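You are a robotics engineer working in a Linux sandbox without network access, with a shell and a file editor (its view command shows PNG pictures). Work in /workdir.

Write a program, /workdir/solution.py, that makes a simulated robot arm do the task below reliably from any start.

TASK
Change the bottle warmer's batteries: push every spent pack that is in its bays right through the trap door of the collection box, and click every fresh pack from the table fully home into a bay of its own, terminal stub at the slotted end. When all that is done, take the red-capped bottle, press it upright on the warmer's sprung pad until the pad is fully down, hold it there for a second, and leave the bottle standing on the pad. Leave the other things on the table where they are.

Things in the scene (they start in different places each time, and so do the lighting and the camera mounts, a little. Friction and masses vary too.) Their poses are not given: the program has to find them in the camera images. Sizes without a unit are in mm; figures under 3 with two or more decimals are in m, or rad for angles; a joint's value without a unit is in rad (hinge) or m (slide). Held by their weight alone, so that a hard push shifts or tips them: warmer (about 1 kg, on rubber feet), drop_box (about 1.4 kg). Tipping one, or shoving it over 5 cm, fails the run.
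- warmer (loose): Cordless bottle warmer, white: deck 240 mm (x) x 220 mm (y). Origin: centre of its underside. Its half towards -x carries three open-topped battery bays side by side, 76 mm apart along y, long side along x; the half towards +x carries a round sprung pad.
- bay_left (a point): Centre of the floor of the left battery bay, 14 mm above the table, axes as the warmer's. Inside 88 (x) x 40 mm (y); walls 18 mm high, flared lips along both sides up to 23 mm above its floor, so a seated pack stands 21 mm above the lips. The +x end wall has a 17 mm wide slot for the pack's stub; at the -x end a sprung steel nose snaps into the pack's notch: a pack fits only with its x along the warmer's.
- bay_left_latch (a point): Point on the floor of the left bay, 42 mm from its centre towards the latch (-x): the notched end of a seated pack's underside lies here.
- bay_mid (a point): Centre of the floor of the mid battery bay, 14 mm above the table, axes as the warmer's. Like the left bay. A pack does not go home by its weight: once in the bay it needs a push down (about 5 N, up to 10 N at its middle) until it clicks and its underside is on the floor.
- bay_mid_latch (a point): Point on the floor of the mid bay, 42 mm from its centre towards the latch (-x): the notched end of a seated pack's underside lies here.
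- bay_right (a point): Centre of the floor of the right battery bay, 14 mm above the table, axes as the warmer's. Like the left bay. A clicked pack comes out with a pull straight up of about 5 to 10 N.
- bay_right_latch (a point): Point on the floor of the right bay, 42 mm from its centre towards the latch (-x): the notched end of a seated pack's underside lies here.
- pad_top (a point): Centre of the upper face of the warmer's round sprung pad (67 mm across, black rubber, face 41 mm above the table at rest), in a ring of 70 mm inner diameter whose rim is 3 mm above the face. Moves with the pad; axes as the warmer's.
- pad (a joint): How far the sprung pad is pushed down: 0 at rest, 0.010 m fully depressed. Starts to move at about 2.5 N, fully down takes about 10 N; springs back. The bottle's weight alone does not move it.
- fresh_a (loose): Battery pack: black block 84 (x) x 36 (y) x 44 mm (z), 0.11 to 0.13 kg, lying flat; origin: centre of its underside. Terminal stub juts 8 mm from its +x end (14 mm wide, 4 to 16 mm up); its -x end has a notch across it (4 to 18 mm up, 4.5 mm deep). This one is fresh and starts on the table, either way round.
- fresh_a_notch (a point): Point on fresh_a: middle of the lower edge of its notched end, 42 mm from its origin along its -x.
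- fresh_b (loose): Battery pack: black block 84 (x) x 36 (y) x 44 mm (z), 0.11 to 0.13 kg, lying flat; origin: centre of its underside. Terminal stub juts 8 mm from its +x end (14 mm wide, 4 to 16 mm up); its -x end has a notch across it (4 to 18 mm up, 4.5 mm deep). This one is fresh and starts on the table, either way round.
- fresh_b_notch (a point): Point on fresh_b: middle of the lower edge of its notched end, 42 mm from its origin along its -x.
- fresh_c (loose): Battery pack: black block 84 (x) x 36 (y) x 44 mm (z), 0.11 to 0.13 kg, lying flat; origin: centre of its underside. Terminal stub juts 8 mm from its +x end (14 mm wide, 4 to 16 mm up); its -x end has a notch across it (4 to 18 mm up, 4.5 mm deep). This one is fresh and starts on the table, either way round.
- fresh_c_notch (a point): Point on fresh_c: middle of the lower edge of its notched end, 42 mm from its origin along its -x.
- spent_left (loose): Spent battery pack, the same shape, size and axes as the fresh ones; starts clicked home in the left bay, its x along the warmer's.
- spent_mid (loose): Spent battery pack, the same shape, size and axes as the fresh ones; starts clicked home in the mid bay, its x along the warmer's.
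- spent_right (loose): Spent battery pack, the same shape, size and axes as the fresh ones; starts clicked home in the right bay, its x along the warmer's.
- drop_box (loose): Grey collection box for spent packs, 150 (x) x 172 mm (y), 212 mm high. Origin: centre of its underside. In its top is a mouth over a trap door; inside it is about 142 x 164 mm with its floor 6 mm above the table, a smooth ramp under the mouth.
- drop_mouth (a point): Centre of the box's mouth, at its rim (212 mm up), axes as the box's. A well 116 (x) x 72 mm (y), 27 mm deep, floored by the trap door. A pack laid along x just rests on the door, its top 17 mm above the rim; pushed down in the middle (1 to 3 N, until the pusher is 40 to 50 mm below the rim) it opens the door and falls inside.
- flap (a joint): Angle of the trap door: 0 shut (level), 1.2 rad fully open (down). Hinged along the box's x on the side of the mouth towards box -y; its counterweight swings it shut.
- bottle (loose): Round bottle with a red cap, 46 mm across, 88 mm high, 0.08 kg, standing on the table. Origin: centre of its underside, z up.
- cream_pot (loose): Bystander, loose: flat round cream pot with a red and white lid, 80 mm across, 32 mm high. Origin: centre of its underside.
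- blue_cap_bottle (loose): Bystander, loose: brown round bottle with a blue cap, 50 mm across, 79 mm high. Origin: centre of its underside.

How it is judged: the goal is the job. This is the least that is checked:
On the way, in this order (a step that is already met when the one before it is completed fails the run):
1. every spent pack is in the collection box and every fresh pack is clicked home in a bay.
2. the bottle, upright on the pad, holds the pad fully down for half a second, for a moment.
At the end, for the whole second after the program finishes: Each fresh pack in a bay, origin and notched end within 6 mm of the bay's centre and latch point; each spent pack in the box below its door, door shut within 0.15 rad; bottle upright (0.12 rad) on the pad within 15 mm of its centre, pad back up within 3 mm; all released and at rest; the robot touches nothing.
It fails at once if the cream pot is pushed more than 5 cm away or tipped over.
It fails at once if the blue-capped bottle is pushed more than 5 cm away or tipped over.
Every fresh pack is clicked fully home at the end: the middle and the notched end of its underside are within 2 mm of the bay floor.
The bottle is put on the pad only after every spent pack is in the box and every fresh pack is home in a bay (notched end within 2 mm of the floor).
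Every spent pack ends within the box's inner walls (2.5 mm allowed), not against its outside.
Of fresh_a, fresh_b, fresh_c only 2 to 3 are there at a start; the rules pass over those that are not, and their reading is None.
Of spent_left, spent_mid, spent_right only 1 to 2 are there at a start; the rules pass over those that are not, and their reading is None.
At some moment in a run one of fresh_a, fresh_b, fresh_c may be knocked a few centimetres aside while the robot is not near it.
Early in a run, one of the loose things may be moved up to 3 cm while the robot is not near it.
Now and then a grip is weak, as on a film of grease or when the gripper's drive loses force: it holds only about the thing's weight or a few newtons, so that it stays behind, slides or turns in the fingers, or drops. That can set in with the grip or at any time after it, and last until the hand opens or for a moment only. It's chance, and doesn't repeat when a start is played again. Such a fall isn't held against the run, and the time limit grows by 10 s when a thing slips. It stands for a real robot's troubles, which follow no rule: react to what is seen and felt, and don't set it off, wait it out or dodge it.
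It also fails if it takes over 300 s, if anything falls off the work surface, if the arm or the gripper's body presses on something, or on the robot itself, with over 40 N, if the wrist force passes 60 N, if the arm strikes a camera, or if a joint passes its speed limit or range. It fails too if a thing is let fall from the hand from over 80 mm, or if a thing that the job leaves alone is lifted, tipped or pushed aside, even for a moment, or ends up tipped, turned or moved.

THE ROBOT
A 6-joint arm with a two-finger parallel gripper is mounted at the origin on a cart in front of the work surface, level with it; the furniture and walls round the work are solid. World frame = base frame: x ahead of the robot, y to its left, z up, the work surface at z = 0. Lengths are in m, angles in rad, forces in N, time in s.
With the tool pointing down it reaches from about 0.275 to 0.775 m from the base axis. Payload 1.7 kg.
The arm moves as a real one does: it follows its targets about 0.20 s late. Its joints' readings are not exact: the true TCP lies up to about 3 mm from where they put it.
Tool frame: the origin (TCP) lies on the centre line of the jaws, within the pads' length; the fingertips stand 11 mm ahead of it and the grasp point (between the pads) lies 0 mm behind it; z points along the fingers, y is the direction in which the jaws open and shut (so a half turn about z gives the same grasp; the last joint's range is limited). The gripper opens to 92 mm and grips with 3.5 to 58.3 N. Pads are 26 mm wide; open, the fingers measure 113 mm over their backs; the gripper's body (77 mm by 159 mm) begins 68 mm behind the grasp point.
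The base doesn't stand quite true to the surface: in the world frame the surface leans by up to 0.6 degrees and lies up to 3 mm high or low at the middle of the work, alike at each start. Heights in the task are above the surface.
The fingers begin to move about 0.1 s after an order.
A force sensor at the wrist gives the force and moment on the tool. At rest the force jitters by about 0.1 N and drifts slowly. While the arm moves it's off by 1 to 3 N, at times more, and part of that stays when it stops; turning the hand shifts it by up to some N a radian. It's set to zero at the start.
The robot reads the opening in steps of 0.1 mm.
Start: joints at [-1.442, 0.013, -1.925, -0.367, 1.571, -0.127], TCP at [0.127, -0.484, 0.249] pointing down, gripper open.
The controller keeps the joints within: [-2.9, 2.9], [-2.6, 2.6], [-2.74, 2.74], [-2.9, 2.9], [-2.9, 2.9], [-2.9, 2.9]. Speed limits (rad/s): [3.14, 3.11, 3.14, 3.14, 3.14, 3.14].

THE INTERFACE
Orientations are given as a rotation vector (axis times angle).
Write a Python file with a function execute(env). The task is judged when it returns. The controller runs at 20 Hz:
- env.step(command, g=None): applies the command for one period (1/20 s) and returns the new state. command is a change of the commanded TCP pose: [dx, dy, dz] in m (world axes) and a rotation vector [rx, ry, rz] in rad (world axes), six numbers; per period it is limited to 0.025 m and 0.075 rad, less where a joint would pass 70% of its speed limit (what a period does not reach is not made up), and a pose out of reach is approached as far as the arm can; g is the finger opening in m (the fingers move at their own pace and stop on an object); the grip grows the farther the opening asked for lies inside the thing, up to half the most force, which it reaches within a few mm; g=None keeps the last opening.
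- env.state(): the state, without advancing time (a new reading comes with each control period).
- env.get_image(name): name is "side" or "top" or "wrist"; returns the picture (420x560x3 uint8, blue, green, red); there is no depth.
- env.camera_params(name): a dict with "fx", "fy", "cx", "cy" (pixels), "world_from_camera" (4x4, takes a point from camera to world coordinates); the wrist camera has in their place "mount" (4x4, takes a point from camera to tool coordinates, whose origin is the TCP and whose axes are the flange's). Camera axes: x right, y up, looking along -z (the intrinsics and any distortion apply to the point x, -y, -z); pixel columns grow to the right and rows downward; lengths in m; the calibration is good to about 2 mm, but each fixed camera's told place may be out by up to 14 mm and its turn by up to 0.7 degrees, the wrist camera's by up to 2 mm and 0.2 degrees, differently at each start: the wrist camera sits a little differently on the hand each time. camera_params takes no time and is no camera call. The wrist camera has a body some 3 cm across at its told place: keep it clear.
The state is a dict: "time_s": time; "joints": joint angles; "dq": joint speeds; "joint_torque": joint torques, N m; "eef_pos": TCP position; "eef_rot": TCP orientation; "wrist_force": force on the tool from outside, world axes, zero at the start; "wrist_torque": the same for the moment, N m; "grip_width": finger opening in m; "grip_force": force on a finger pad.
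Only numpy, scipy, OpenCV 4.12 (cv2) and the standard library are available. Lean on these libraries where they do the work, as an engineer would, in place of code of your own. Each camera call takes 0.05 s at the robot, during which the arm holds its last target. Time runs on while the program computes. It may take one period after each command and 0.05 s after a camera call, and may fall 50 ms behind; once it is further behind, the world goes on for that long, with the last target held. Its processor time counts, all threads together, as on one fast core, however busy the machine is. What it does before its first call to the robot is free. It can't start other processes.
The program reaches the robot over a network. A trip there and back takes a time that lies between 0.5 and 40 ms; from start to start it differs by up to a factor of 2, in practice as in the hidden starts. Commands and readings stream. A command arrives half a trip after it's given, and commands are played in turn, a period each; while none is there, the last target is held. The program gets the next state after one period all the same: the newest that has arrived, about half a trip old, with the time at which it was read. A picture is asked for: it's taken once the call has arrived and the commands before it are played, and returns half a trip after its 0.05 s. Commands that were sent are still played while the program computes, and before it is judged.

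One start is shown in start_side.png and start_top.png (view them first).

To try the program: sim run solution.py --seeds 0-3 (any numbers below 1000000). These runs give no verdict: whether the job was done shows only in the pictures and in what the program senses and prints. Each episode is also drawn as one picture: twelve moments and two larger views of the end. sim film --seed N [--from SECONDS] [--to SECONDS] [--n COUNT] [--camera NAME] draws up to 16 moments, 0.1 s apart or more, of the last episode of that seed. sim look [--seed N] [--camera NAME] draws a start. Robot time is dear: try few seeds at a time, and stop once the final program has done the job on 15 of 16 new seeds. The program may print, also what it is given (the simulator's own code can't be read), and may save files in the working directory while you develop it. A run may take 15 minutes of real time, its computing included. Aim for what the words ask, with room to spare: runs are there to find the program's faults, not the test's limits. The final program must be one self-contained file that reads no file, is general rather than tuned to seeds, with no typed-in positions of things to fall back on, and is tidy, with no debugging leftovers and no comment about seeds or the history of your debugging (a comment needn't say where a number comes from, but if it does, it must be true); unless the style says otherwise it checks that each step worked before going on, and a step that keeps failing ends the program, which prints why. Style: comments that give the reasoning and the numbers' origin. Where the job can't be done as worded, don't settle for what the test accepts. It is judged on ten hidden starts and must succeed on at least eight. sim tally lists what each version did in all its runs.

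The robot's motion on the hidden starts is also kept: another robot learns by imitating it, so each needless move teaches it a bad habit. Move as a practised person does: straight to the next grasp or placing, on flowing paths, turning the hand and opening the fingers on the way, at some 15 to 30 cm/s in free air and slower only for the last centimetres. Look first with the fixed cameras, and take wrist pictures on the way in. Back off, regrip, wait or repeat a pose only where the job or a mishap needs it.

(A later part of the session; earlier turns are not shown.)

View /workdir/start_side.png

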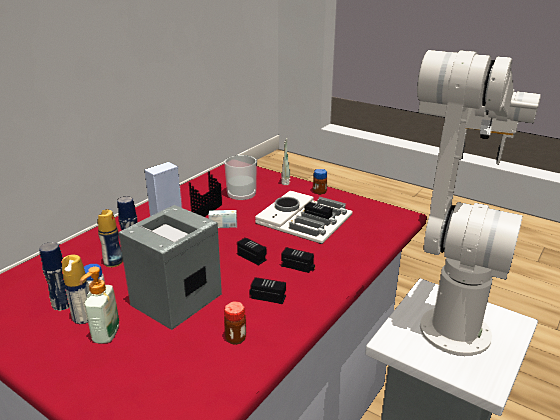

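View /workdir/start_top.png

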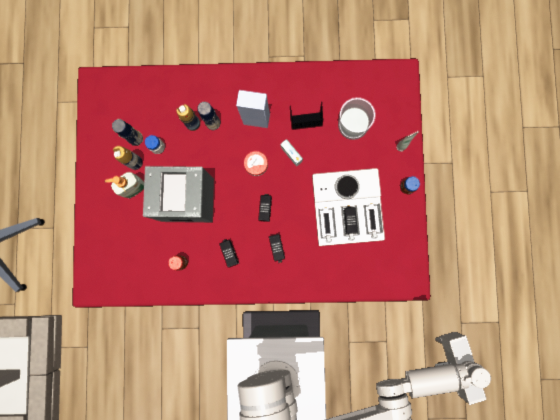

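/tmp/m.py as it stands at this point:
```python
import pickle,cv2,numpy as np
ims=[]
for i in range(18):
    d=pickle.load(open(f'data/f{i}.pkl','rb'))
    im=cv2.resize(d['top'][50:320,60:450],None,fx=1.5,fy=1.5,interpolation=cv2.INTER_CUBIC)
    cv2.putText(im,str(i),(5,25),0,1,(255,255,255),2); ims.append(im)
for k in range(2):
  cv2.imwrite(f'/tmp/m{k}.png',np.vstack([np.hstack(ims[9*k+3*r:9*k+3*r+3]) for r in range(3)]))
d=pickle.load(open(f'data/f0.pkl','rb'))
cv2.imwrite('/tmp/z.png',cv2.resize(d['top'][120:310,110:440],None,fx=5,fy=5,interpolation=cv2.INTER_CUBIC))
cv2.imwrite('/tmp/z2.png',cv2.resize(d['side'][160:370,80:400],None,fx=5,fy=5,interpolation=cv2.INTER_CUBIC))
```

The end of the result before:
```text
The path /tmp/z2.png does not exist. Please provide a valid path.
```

```bash
cd /workdir/data; for i in $(seq 1 15); do mv f$((2+2*i)).pkl f$((2+i)).pkl; done; ls; cd ..; python3 /tmp/m.py
```

View /tmp/m0.png

View /tmp/m1.png

View /tmp/z.png

View /tmp/z2.png

```text
f0.pkl
f1.pkl
f10.pkl
f11.pkl
f12.pkl
f13.pkl
f14.pkl
f15.pkl
f16.pkl
f17.pkl
f2.pkl
f3.pkl
f4.pkl
f5.pkl
f6.pkl
f7.pkl
f8.pkl
f9.pkl
```

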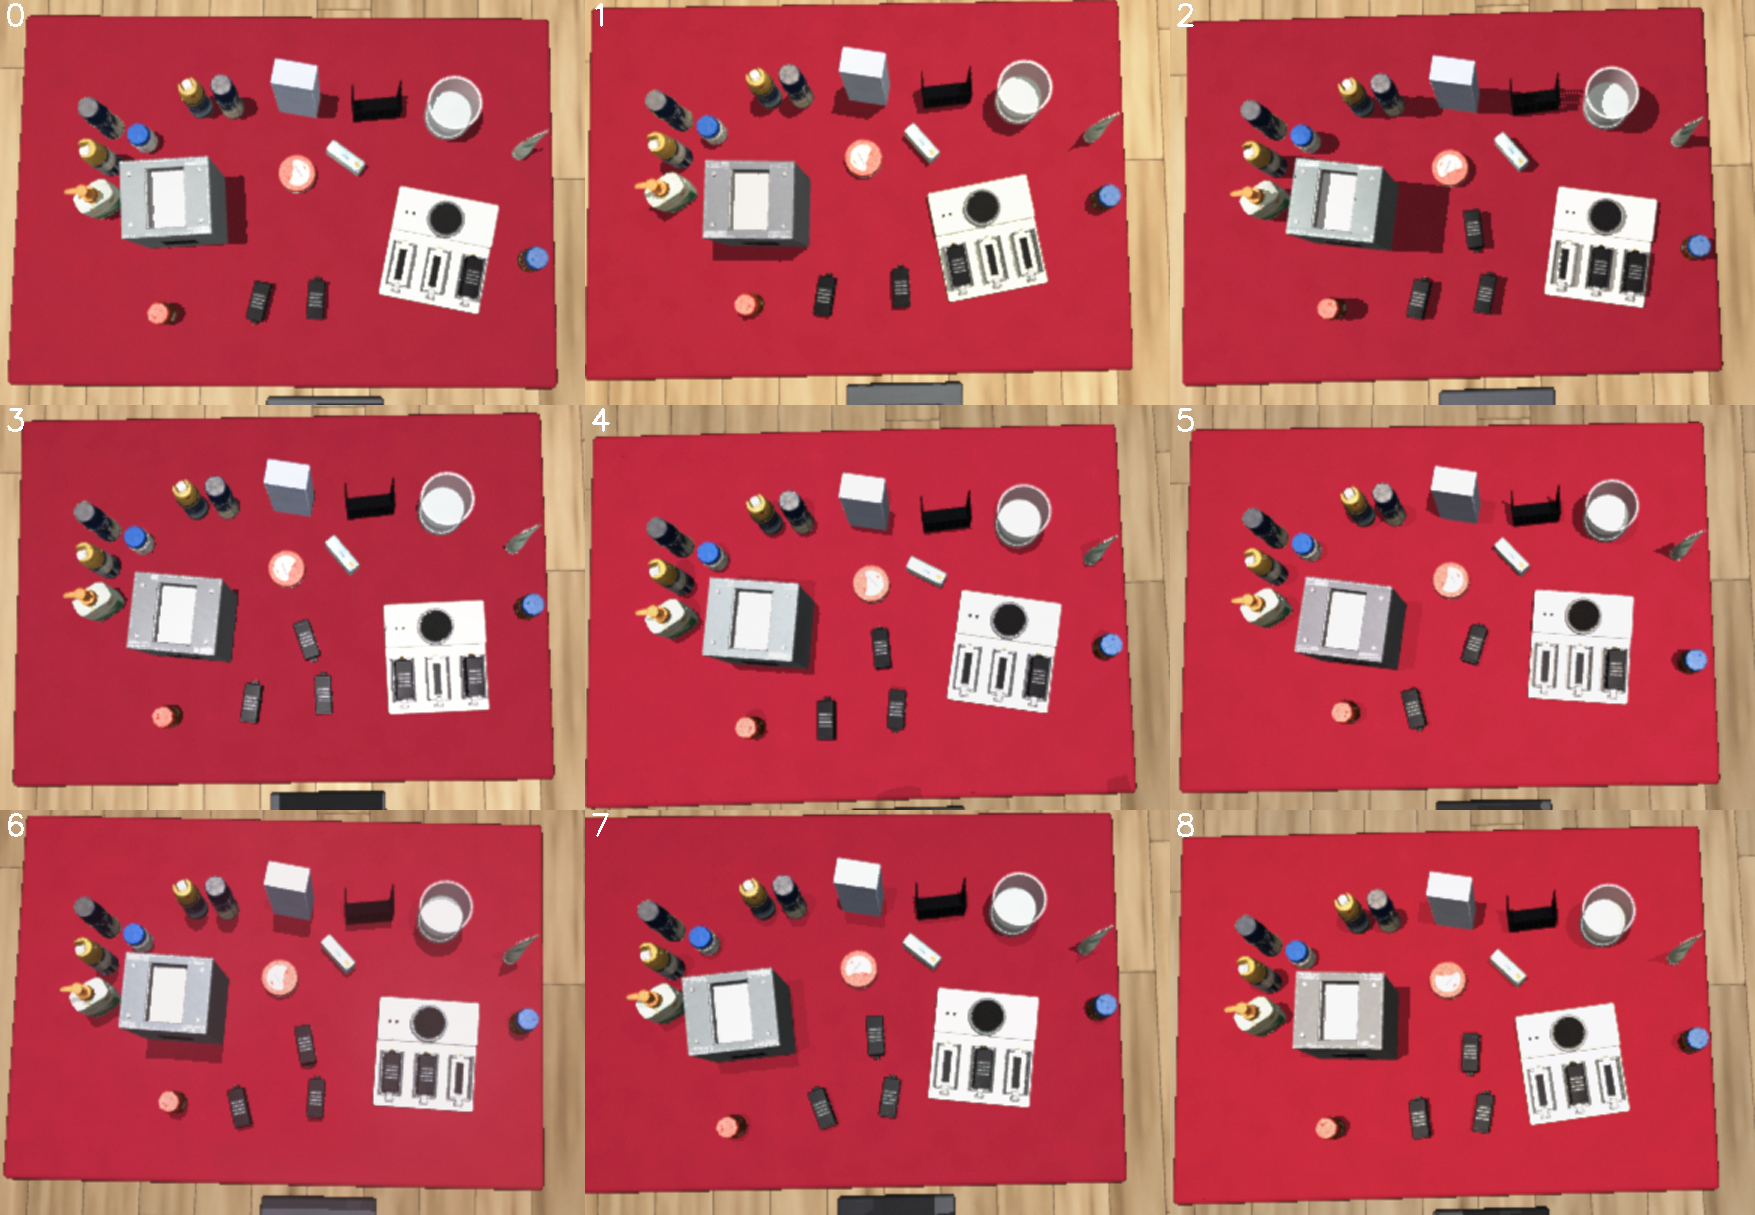

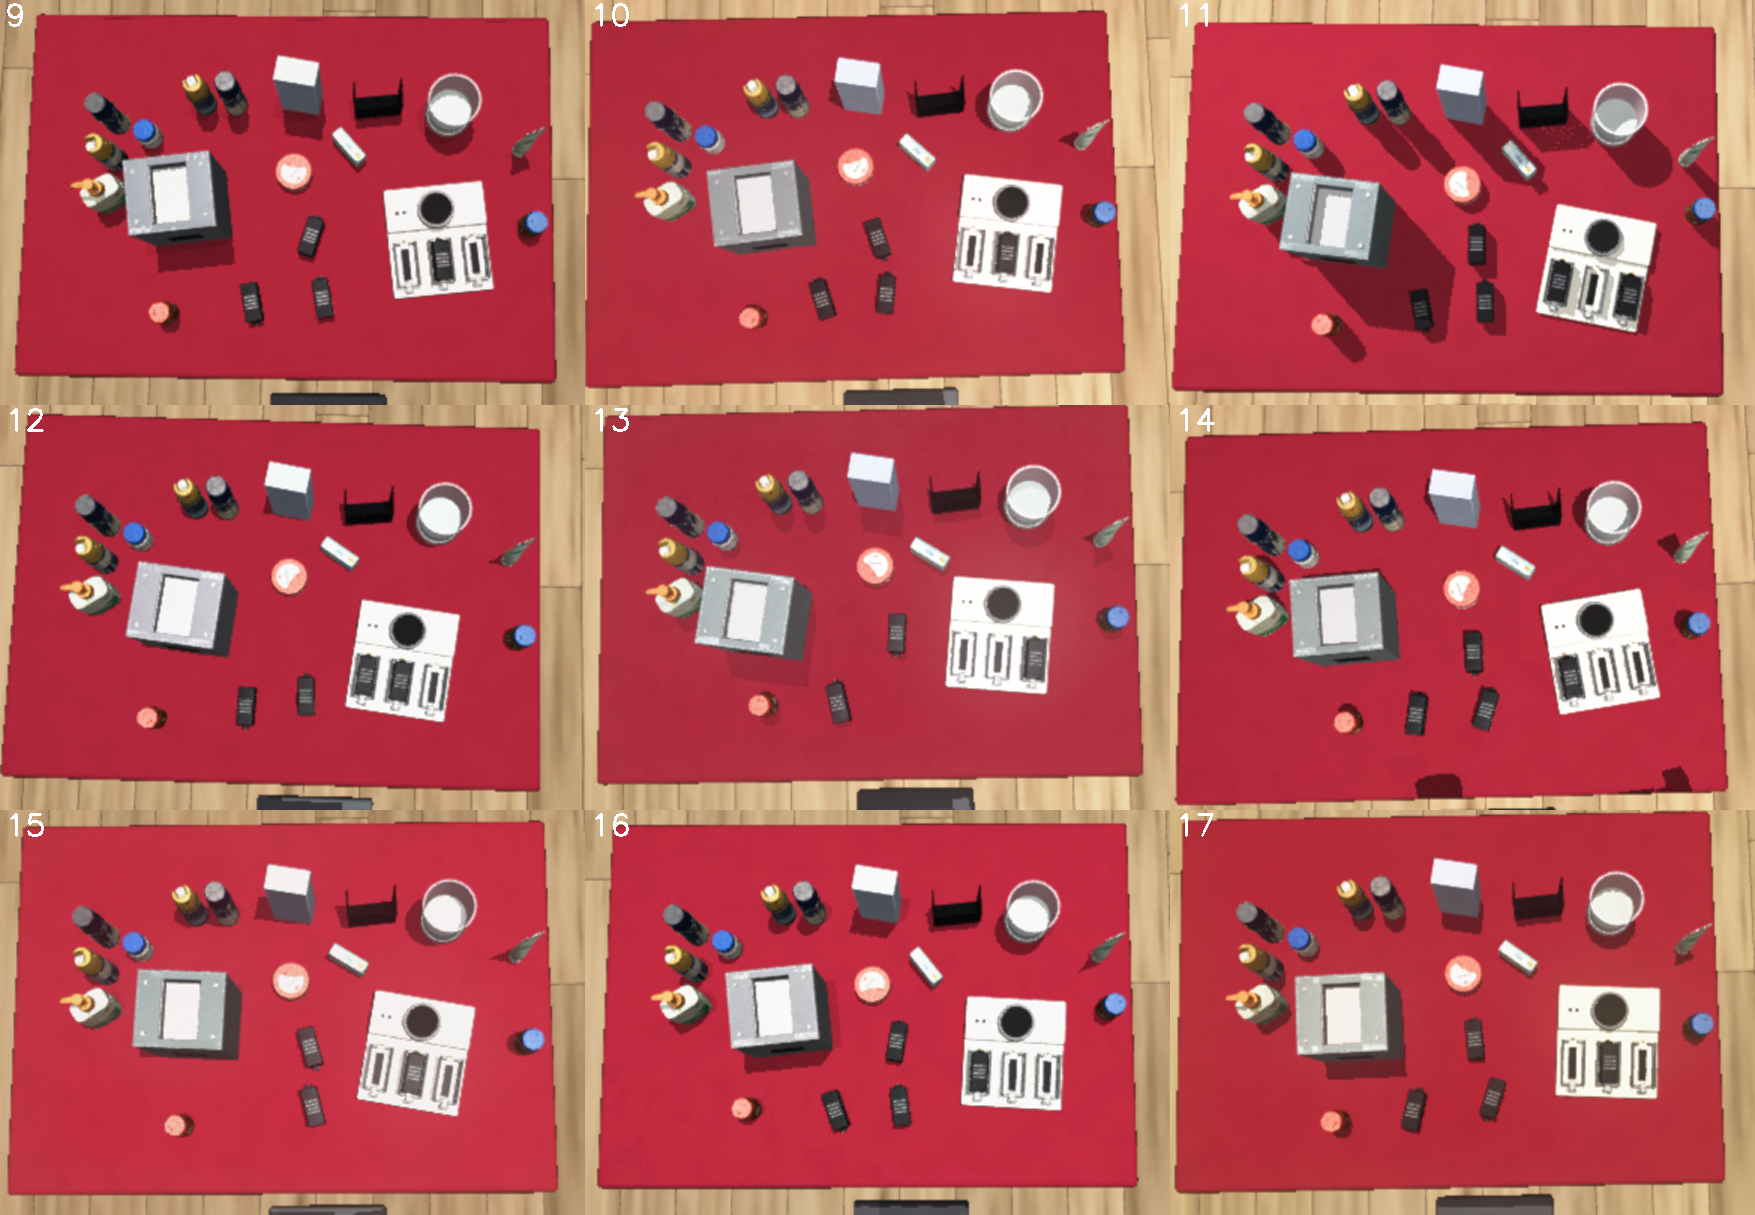

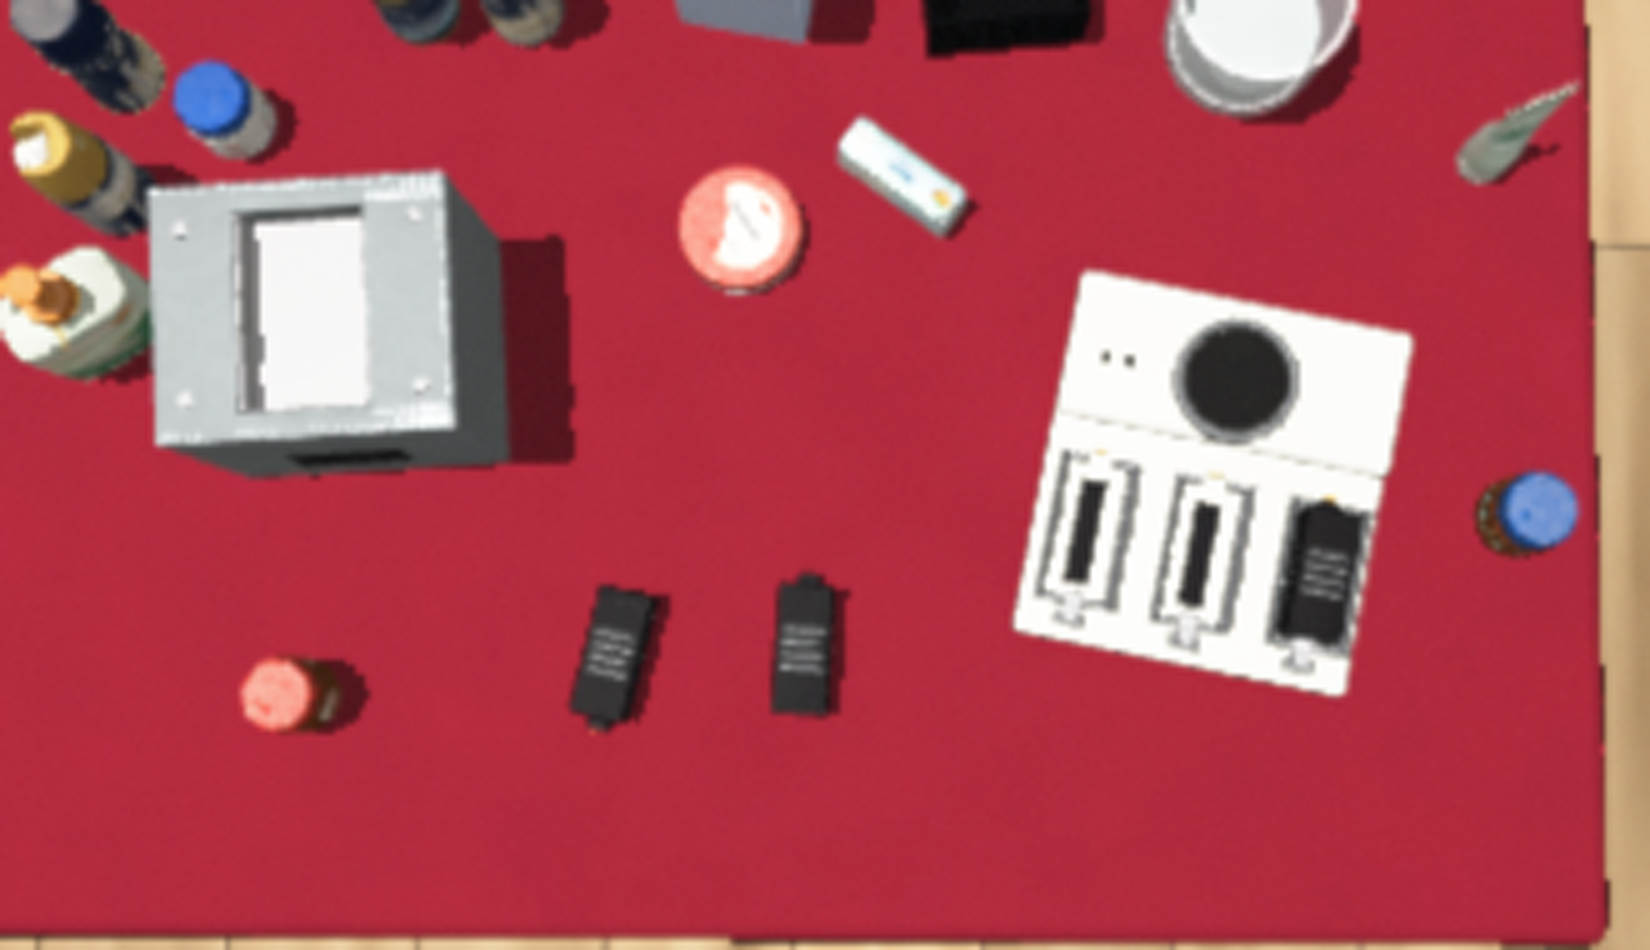

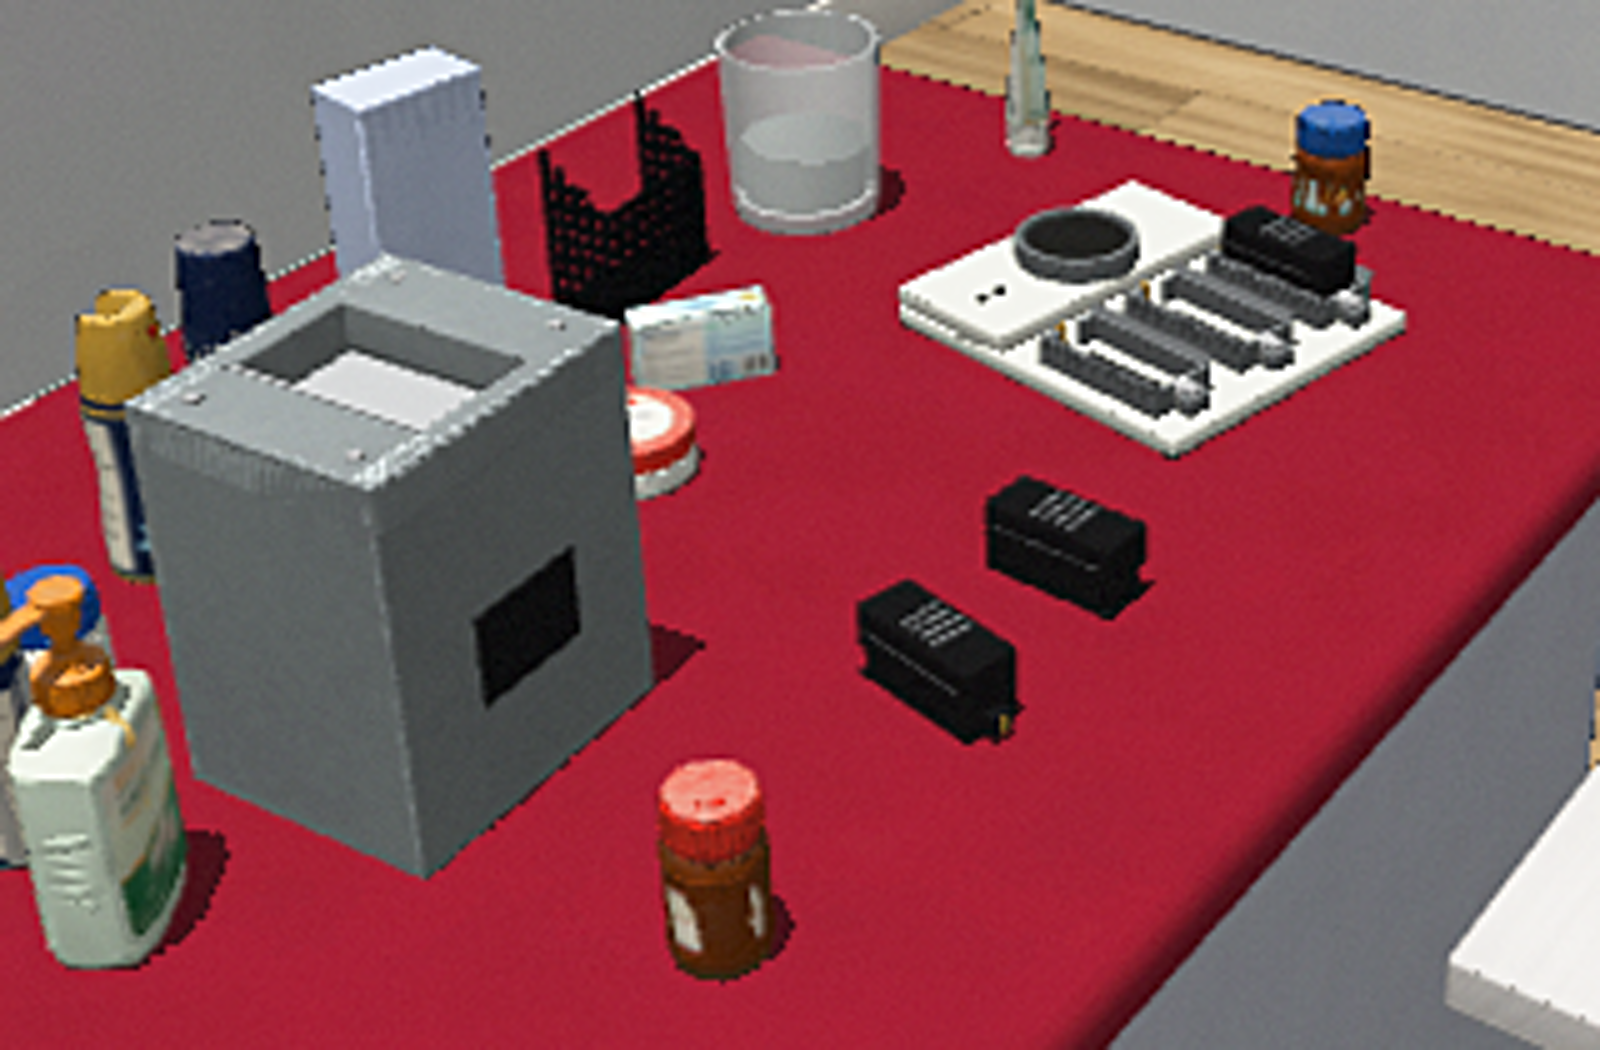

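```bash
cd /workdir; cat > /tmp/a.py <<'E'
import pickle,numpy as np
d=pickle.load(open('data/f0.pkl','rb'));p=d['top_p']
def bp(u,v,z):
    u=110+(u+.5)/5-.5;v=120+(v+.5)/5-.5
    T=p['world_from_camera'];r=T[:3,:3]@[(u-p['cx'])/p['fx'],-(v-p['cy'])/p['fy'],-1];return (T[:3,3]+r*(z-T[2,3])/r[2]).round(4)
for n,a in dict(pad=(1237,380,.041),l=(1085,532,.014),m=(1200,553,.014),r=(1325,575,.058),p1=(610,655,.044),p2=(802,648,.044),bot=(277,693,.088),box=(303,308,.212),c1=(1085,270,.03),c2=(1412,336,.03),c3=(1345,695,.014),c4=(1015,630,.014)).items(): print(n,bp(*a))
E
python3 /tmp/a.py
```

```text
pad [ 0.6306 -0.2719  0.041 ]
l [ 0.5337 -0.1743  0.014 ]
m [ 0.5197 -0.2497  0.014 ]
r [ 0.5029 -0.3234  0.058 ]
p1 [0.4535 0.1335 0.044 ]
p2 [0.4577 0.0107 0.044 ]
bot [0.4298 0.3352 0.088 ]
box [0.6516 0.2961 0.212 ]
c1 [ 0.7051 -0.1748  0.03  ]
c2 [ 0.661  -0.3891  0.03  ]
c3 [ 0.4267 -0.343   0.014 ]
c4 [ 0.4696 -0.1278  0.014 ]
```

```bash
cd /workdir; cat > probe1.py <<'E'
import numpy as np, cv2, pickle, time
from scipy.spatial.transform import Rotation as Ro
def execute(env):
    s=env.state(); log=[]; pics=[]
    R0=Ro.from_rotvec(s['eef_rot']); x=R0.as_matrix()[:,0]
    cur=np.r_[s['eef_pos'],np.arctan2(x[1],x[0])]
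    def step(d,g=None):
        nonlocal cur
        cur=cur+d
        s=env.step(np.r_[d[:3],0,0,d[3]],g); log.append((cur.copy(),s)); return s
    def pic(tag):
        a=env.state(); im=env.get_image('wrist'); b=env.state(); pics.append((tag,a,b,im,len(log)))
    def go(p,T,g=None,snap=()):
        n=int(T*20); t=np.arange(n+1)/n; s=t**3*(10-15*t+6*t*t); D=np.array(p)-cur
        for i in range(n):
            step(D*(s[i+1]-s[i]),g)
            if i in snap: pic('mv')
    def rest(n=12,g=None):
        for i in range(n): step(np.zeros(4),g)
        pic('rest')
    go([.50,-.25,.22,-.19],2.4,snap=(24,32,40)); rest()
    go([.52,-.25,.14,-.19],1.0,snap=(6,10,14)); rest()
    go([.505,-.31,.10,-.19],1.0,g=.055); rest()
    go([.4577,.0107,.16,0],1.8,g=.092,snap=(18,26)); rest()
    go([.4577,.0107,.09,0],0.8); rest()
    go([.43,.335,.17,0.3],1.8); rest(g=0.0)
    go([.50,.3,.29,0.05],1.2,g=.036); rest()
    go([.65,.296,.29,0.05],1.2); rest()
    go([.52,-.25,.14,-1.7],3.0)
    go([.52,-.25,.14,-.19-np.pi],2.2); rest()
    top=env.get_image('top')
    pickle.dump((log,pics,top,env.camera_params('wrist')),open('data/p1.pkl','wb'))
E
sim run probe1.py --seeds 0; cat > /tmp/a.py <<'E'
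import pickle,numpy as np,cv2
np.set_printoptions(precision=4,suppress=True,linewidth=200)
log,pics,top,cp=pickle.load(open('data/p1.pkl','rb'))
for t,a,b,im,n in pics: print(t,n,a['time_s'],b['time_s'],log[n-1][0],b['eef_pos'],b['eef_rot'],b['joints'],b['wrist_force'],b['grip_width'])
for c,s in log[:70]: print(round(s['time_s'],3),c,s['eef_pos'],s['wrist_force'])
r=[p[3] for p in pics if p[0]=='rest']
cv2.imwrite('/tmp/m0.png',np.vstack([np.hstack(r[3*i:3*i+3]) for i in range(3)]))
r=[p[3] for p in pics if p[0]=='mv']+[top]
cv2.imwrite('/tmp/m1.png',np.vstack([np.hstack(r[3*i:3*i+3]) for i in range(3)]))
E
python3 /tmp/a.py
```

View /tmp/m0.png

View /tmp/m1.png

```text
seed 0: ran (24.49 s)
  peaks (forces smoothed over 0.04 s; joint_speed as a share of its limit): {'wrist_N': 1.15, 'joint_speed': 0.43}
seed 0 drawn, picture: /workdir/pics/film_19_0.png
1 run
mv 25 1.2417 1.325 [ 0.3278 -0.3576  0.2333 -0.7086] [ 0.2898 -0.3822  0.2394] [ 2.8758 -1.2569  0.0065] [-1.0543 -0.0415 -2.0175 -0.4104  1.5708 -0.2302] [-2.43    0.6002 -0.5529] 0.09198
mv 33 1.725 1.8 [ 0.4328 -0.292   0.2252 -0.3925] [ 0.3978 -0.3132  0.23  ] [ 3.0447 -0.7695  0.0029] [-0.7922  0.0577 -1.9481 -0.4371  1.5708 -0.2971] [-2.5555  1.1153 -0.5867] 0.09198
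mv 41 2.2 2.2833 [ 0.4908 -0.2557  0.2207 -0.2177] [ 0.4756 -0.2643  0.2239] [ 3.1137 -0.4088  0.0034] [-0.6237  0.1814 -1.8295 -0.4426  1.5708 -0.3626] [-0.3711  0.8064  0.6656] 0.09198
rest 60 3.2333 3.3083 [ 0.5  -0.25  0.22 -0.19] [ 0.5    -0.2503  0.2205] [-3.1274  0.2981 -0.    ] [-0.5774  0.2315 -1.7782 -0.4389  1.5708 -0.3873] [-1.5641 -0.6612 -0.2394] 0.09198
mv 67 3.6583 3.7333 [ 0.5047 -0.25    0.2012 -0.19  ] [ 0.503  -0.251   0.2156] [ 3.1257 -0.295   0.0059] [-0.5755  0.2458 -1.7805 -0.4598  1.5708 -0.3873] [-1.6636 -0.7622  0.7715] 0.09198
mv 71 3.9333 4.0083 [ 0.5119 -0.25    0.1725 -0.19  ] [ 0.5079 -0.2506  0.1924] [ 3.1265 -0.2968  0.0031] [-0.5702  0.2941 -1.8002 -0.5257  1.5708 -0.3809] [-1.7092  0.4141  0.4059] 0.09198
mv 75 4.2083 4.2833 [ 0.5179 -0.25    0.1483 -0.19  ] [ 0.5146 -0.2505  0.1643] [ 3.1269 -0.2975  0.0017] [-0.5637  0.3598 -1.8144 -0.6047  1.5708 -0.374 ] [-1.4699 -0.6528  0.4138] 0.09198
rest 92 5.1333 5.2167 [ 0.52 -0.25  0.14 -0.19] [ 0.5201 -0.2503  0.1407] [ 3.1273 -0.298   0.0004] [-0.5583  0.4185 -1.8206 -0.6686  1.5708 -0.3683] [-1.5604 -0.7365  0.2119] 0.09198
rest 124 6.8167 6.8917 [ 0.505 -0.31   0.1   -0.19 ] [ 0.5051 -0.3102  0.1006] [ 3.1274 -0.2978  0.    ] [-0.6576  0.5427 -1.7893 -0.7612  1.5708 -0.4677] [-1.4944 -0.6022  0.45  ] 0.05502
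mv 143 7.8417 7.925 [ 0.4789 -0.133   0.1331 -0.0851] [ 0.4861 -0.1773  0.1255] [ 3.1366 -0.1769  0.0001] [-0.4722  0.3005 -2.0597 -0.7895  1.5708 -0.3595] [-2.335   2.7392  2.7407] 0.09198
mv 151 8.325 8.4 [ 0.4626 -0.0225  0.1538 -0.0197] [ 0.469  -0.0572  0.1489] [ 3.14   -0.0636  0.0061] [-0.2556  0.1175 -2.1956 -0.7462  1.5708 -0.215 ] [-1.5775 -1.3713  1.936 ] 0.09198
rest 172 9.45 9.5333 [0.4577 0.0107 0.16   0.    ] [0.4577 0.0104 0.1605] [-3.1416  0.0003  0.0002] [-0.1159  0.0439 -2.2243 -0.6974  1.5708 -0.1157] [-1.5309 -1.0898 -0.2047] 0.09198
rest 200 10.9333 11.0083 [0.4577 0.0107 0.09   0.    ] [0.4578 0.0105 0.0908] [3.1416 0.0001 0.0006] [-0.1156  0.2579 -2.2967 -0.9842  1.5708 -0.1157] [-1.6944 -0.8096  0.1213] 0.09198
rest 248 13.4083 13.4833 [0.43  0.335 0.17  0.3  ] [0.43   0.3346 0.1705] [ 3.1063  0.4691 -0.0002] [ 0.545   0.2733 -1.9089 -0.6112  1.5708  0.2452] [-2.063  -1.2021 -0.0074] 0.00042
rest 284 15.2833 15.3583 [0.5  0.3  0.29 0.05] [0.4999 0.2998 0.2905] [ 3.1405  0.0788 -0.0003] [ 0.4315  0.2337 -1.5398 -0.2025  1.5708  0.3813] [-1.7602 -1.0035 -0.0326] 0.036015
rest 320 17.1583 17.2333 [0.65  0.296 0.29  0.05 ] [0.6499 0.2959 0.2905] [ 3.1406  0.0788 -0.0002] [ 0.3386  0.6799 -0.8955 -0.0044  1.5708  0.2885] [-1.8584 -1.1995  0.2187] 0.036015
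rest 436 23.0333 23.1167 [ 0.52   -0.25    0.14   -3.3316] [ 0.5201 -0.2502  0.1406] [ 0.2978  3.1272 -0.0002] [-0.5582  0.4186 -1.821  -0.6691  1.5708  2.7733] [ 1.2146 -2.2204  0.0084] 0.036015
0.042 [ 0.1265 -0.4835  0.249  -1.3149] [ 0.1265 -0.4835  0.249 ] [ 0.2175 -0.181   0.0193]
0.092 [ 0.1267 -0.4833  0.2489 -1.3142] [ 0.1265 -0.4835  0.2489] [-0.122  -0.0838  0.1439]
0.142 [ 0.1273 -0.483   0.2489 -1.3125] [ 0.1265 -0.4835  0.249 ] [ 0.1807  0.1228 -0.0011]
0.192 [ 0.1284 -0.4823  0.2488 -1.3093] [ 0.1265 -0.4835  0.249 ] [ 0.0877  0.055  -0.0135]
0.242 [ 0.1301 -0.4812  0.2487 -1.3042] [ 0.1265 -0.4835  0.2489] [ 0.0021 -0.0066  0.0119]
0.292 [ 0.1325 -0.4797  0.2485 -1.2969] [ 0.1265 -0.4835  0.249 ] [ 0.152  -0.2477 -0.1529]
0.342 [ 0.1357 -0.4777  0.2482 -1.2873] [ 0.1268 -0.4834  0.2491] [-0.5512  0.3422  0.4523]
0.392 [ 0.1397 -0.4752  0.2479 -1.2751] [ 0.1278 -0.4828  0.2492] [-1.2243 -0.2396  0.6741]
0.442 [ 0.1447 -0.4721  0.2475 -1.2601] [ 0.1297 -0.4816  0.249 ] [-0.3727 -0.5207  0.7728]
0.492 [ 0.1506 -0.4684  0.2471 -1.2424] [ 0.1322 -0.4799  0.2487] [-0.0484  0.3103  0.2636]
0.542 [ 0.1574 -0.4642  0.2466 -1.2219] [ 0.1356 -0.4778  0.2485] [-0.9008  0.0771 -1.6076]
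0.592 [ 0.1651 -0.4593  0.246  -1.1985] [ 0.1397 -0.4753  0.2482] [-2.2079  0.24   -0.8389]
0.642 [ 0.1738 -0.4539  0.2453 -1.1725] [ 0.1447 -0.4723  0.2479] [-0.9571  1.4399  0.3682]
0.692 [ 0.1833 -0.4479  0.2445 -1.1437] [ 0.1506 -0.4687  0.2475] [-1.8429  0.4902 -0.0585]
0.742 [ 0.1937 -0.4415  0.2437 -1.1125] [ 0.1573 -0.4646  0.247 ] [-3.0209 -1.0901 -0.1135]
0.792 [ 0.2049 -0.4345  0.2429 -1.0789] [ 0.1649 -0.46    0.2465] [-1.6218  0.5271 -1.1637]
0.842 [ 0.2168 -0.4271  0.242  -1.0431] [ 0.1732 -0.4548  0.2459] [-0.9006 -1.1083  0.1735]
0.892 [ 0.2293 -0.4192  0.241  -1.0054] [ 0.1825 -0.4491  0.2452] [-1.4984 -1.5991 -1.4958]
0.942 [ 0.2424 -0.411   0.24   -0.9659] [ 0.1925 -0.4429  0.2444] [-1.7239 -1.729  -1.4639]
0.992 [ 0.256  -0.4026  0.2389 -0.925 ] [ 0.2033 -0.4363  0.2436] [-1.1659  0.5493 -0.7336]
1.042 [ 0.2699 -0.3938  0.2378 -0.883 ] [ 0.2148 -0.4292  0.2428] [0.0099 1.0189 0.9908]
1.092 [ 0.2842 -0.3849  0.2367 -0.84  ] [ 0.227  -0.4216  0.2419] [-1.2116  0.0564  0.1155]
1.142 [ 0.2987 -0.3758  0.2356 -0.7964] [ 0.2397 -0.4137  0.241 ] [-0.3883  1.192   0.3901]
1.192 [ 0.3132 -0.3667  0.2345 -0.7525] [ 0.253  -0.4055  0.2402] [-0.2787 -0.4537 -0.3915]
1.242 [ 0.3278 -0.3576  0.2333 -0.7086] [ 0.2666 -0.3971  0.2402] [-2.2089  1.2974 -0.3956]
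1.375 [ 0.3423 -0.3486  0.2322 -0.665 ] [ 0.3024 -0.3734  0.2376] [ 0.002   3.1134 -1.779 ]
1.425 [ 0.3566 -0.3397  0.2311 -0.622 ] [ 0.312  -0.3666  0.236 ] [-0.3475 -0.337  -2.5747]
1.475 [ 0.3705 -0.3309  0.23   -0.5799] [ 0.3206 -0.3609  0.2351] [-1.133   0.1296  0.4661]
1.525 [ 0.3841 -0.3224  0.229  -0.539 ] [ 0.3302 -0.355   0.2346] [-2.6815  0.8706  0.4346]
1.575 [ 0.3972 -0.3143  0.228  -0.4996] [ 0.3413 -0.3482  0.234 ] [-2.4464  0.2562 -0.2679]
1.625 [ 0.4097 -0.3064  0.227  -0.4619] [ 0.3534 -0.3408  0.2334] [-1.0726  1.2617  2.0708]
1.675 [ 0.4216 -0.299   0.2261 -0.4261] [ 0.3661 -0.333   0.2325] [-1.5098 -1.3706 -0.0988]
1.725 [ 0.4328 -0.292   0.2252 -0.3925] [ 0.379  -0.325   0.2315] [-0.1073  1.279  -0.6316]
1.85 [ 0.4431 -0.2855  0.2244 -0.3613] [ 0.4092 -0.306   0.229 ] [ 0.6517 -0.0984 -0.8738]
1.9 [ 0.4527 -0.2796  0.2237 -0.3325] [ 0.4181 -0.3003  0.228 ] [-0.0704 -0.2609 -0.0155]
1.95 [ 0.4613 -0.2742  0.223  -0.3065] [ 0.4253 -0.2954  0.2273] [ 0.4511 -0.5823 -0.7695]
2.0 [ 0.4691 -0.2693  0.2224 -0.2831] [ 0.4327 -0.2906  0.2267] [-1.3958 -0.8485  0.5026]
2.05 [ 0.4759 -0.2651  0.2219 -0.2626] [ 0.4406 -0.2855  0.2264] [ 0.3322 -0.0358  0.3288]
2.1 [ 0.4818 -0.2614  0.2214 -0.2449] [ 0.4489 -0.2805  0.226 ] [-1.8238 -0.2459  1.4256]
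2.15 [ 0.4867 -0.2583  0.221  -0.2299] [ 0.4569 -0.2756  0.2255] [-2.3413  0.6094 -0.799 ]
2.2 [ 0.4908 -0.2557  0.2207 -0.2177] [ 0.4644 -0.2709  0.2249] [-2.9944 -1.1422  0.2969]
2.333 [ 0.494  -0.2537  0.2205 -0.2081] [ 0.4811 -0.2613  0.2233] [-0.6362  1.4641  0.2842]
2.383 [ 0.4964 -0.2522  0.2203 -0.2008] [ 0.485  -0.2592  0.2227] [-1.8562 -1.1165 -0.7363]
2.433 [ 0.4981 -0.2512  0.2201 -0.1957] [ 0.4879 -0.2576  0.2221] [-1.2263 -0.3714 -1.0017]
2.483 [ 0.4992 -0.2505  0.2201 -0.1925] [ 0.4904 -0.2561  0.2218] [-2.1169 -0.7811 -0.2329]
2.533 [ 0.4997 -0.2502  0.22   -0.1908] [ 0.4928 -0.2548  0.2217] [-3.4216 -0.7836  0.2547]
2.583 [ 0.5    -0.25    0.22   -0.1901] [ 0.495  -0.2536  0.2216] [-1.7455 -0.5838  0.1812]
2.633 [ 0.5  -0.25  0.22 -0.19] [ 0.4967 -0.2526  0.2214] [-1.7074 -0.5553  0.0327]
2.683 [ 0.5  -0.25  0.22 -0.19] [ 0.4979 -0.2518  0.2211] [-1.6413 -0.4897 -0.4767]
2.733 [ 0.5  -0.25  0.22 -0.19] [ 0.4987 -0.2513  0.2209] [-1.3291 -0.1397 -0.77  ]
2.783 [ 0.5  -0.25  0.22 -0.19] [ 0.4992 -0.2509  0.2207] [-0.981  -0.5401 -0.8491]
2.833 [ 0.5  -0.25  0.22 -0.19] [ 0.4994 -0.2507  0.2207] [-1.5364 -0.4039  0.0065]
2.883 [ 0.5  -0.25  0.22 -0.19] [ 0.4996 -0.2505  0.2206] [-1.712  -0.8967 -0.0187]
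2.933 [ 0.5  -0.25  0.22 -0.19] [ 0.4997 -0.2505  0.2207] [-1.5796 -0.5869 -0.1021]
2.983 [ 0.5  -0.25  0.22 -0.19] [ 0.4998 -0.2504  0.2207] [-1.6154 -0.696   0.0847]
3.033 [ 0.5  -0.25  0.22 -0.19] [ 0.4999 -0.2504  0.2207] [-1.6007 -0.8702 -0.1277]
3.083 [ 0.5  -0.25  0.22 -0.19] [ 0.4999 -0.2504  0.2206] [-1.5324 -0.6055 -0.1021]
3.133 [ 0.5  -0.25  0.22 -0.19] [ 0.4999 -0.2503  0.2206] [-1.7796 -0.491  -0.2568]
3.183 [ 0.5  -0.25  0.22 -0.19] [ 0.5    -0.2503  0.2206] [-1.6483 -0.7156 -0.2834]
3.233 [ 0.5  -0.25  0.22 -0.19] [ 0.5    -0.2503  0.2206] [-1.6696 -0.7872 -0.451 ]
3.358 [ 0.5    -0.25    0.2199 -0.19  ] [ 0.5    -0.2503  0.2205] [-1.7015 -0.6865 -0.1443]
3.408 [ 0.5002 -0.25    0.2193 -0.19  ] [ 0.5    -0.2502  0.2205] [-1.8281 -0.8066 -0.1149]
3.458 [ 0.5005 -0.25    0.2179 -0.19  ] [ 0.5    -0.2502  0.2205] [-1.6996 -0.5139  0.1303]
3.508 [ 0.5012 -0.25    0.2154 -0.19  ] [ 0.5    -0.2502  0.2204] [-1.4957 -0.5289 -0.2559]
3.558 [ 0.5021 -0.25    0.2117 -0.19  ] [ 0.5    -0.2501  0.22  ] [-1.5394 -1.0796  0.0417]
3.608 [ 0.5033 -0.25    0.207  -0.19  ] [ 0.5002 -0.2501  0.2192] [-2.0293 -0.2168 -0.8657]
3.658 [ 0.5047 -0.25    0.2012 -0.19  ] [ 0.5012 -0.2505  0.2186] [-2.1924 -0.8525 -0.2042]
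3.783 [ 0.5063 -0.25    0.1946 -0.19  ] [ 0.5038 -0.2509  0.2116] [-1.3576 -1.2579  1.1464]
3.833 [ 0.5081 -0.25    0.1875 -0.19  ] [ 0.5039 -0.2505  0.2071] [-0.8893 -0.8909  0.3178]
3.883 [ 0.51 -0.25  0.18 -0.19] [ 0.5044 -0.2503  0.2032] [-1.1884 -0.6204 -0.1859]
```

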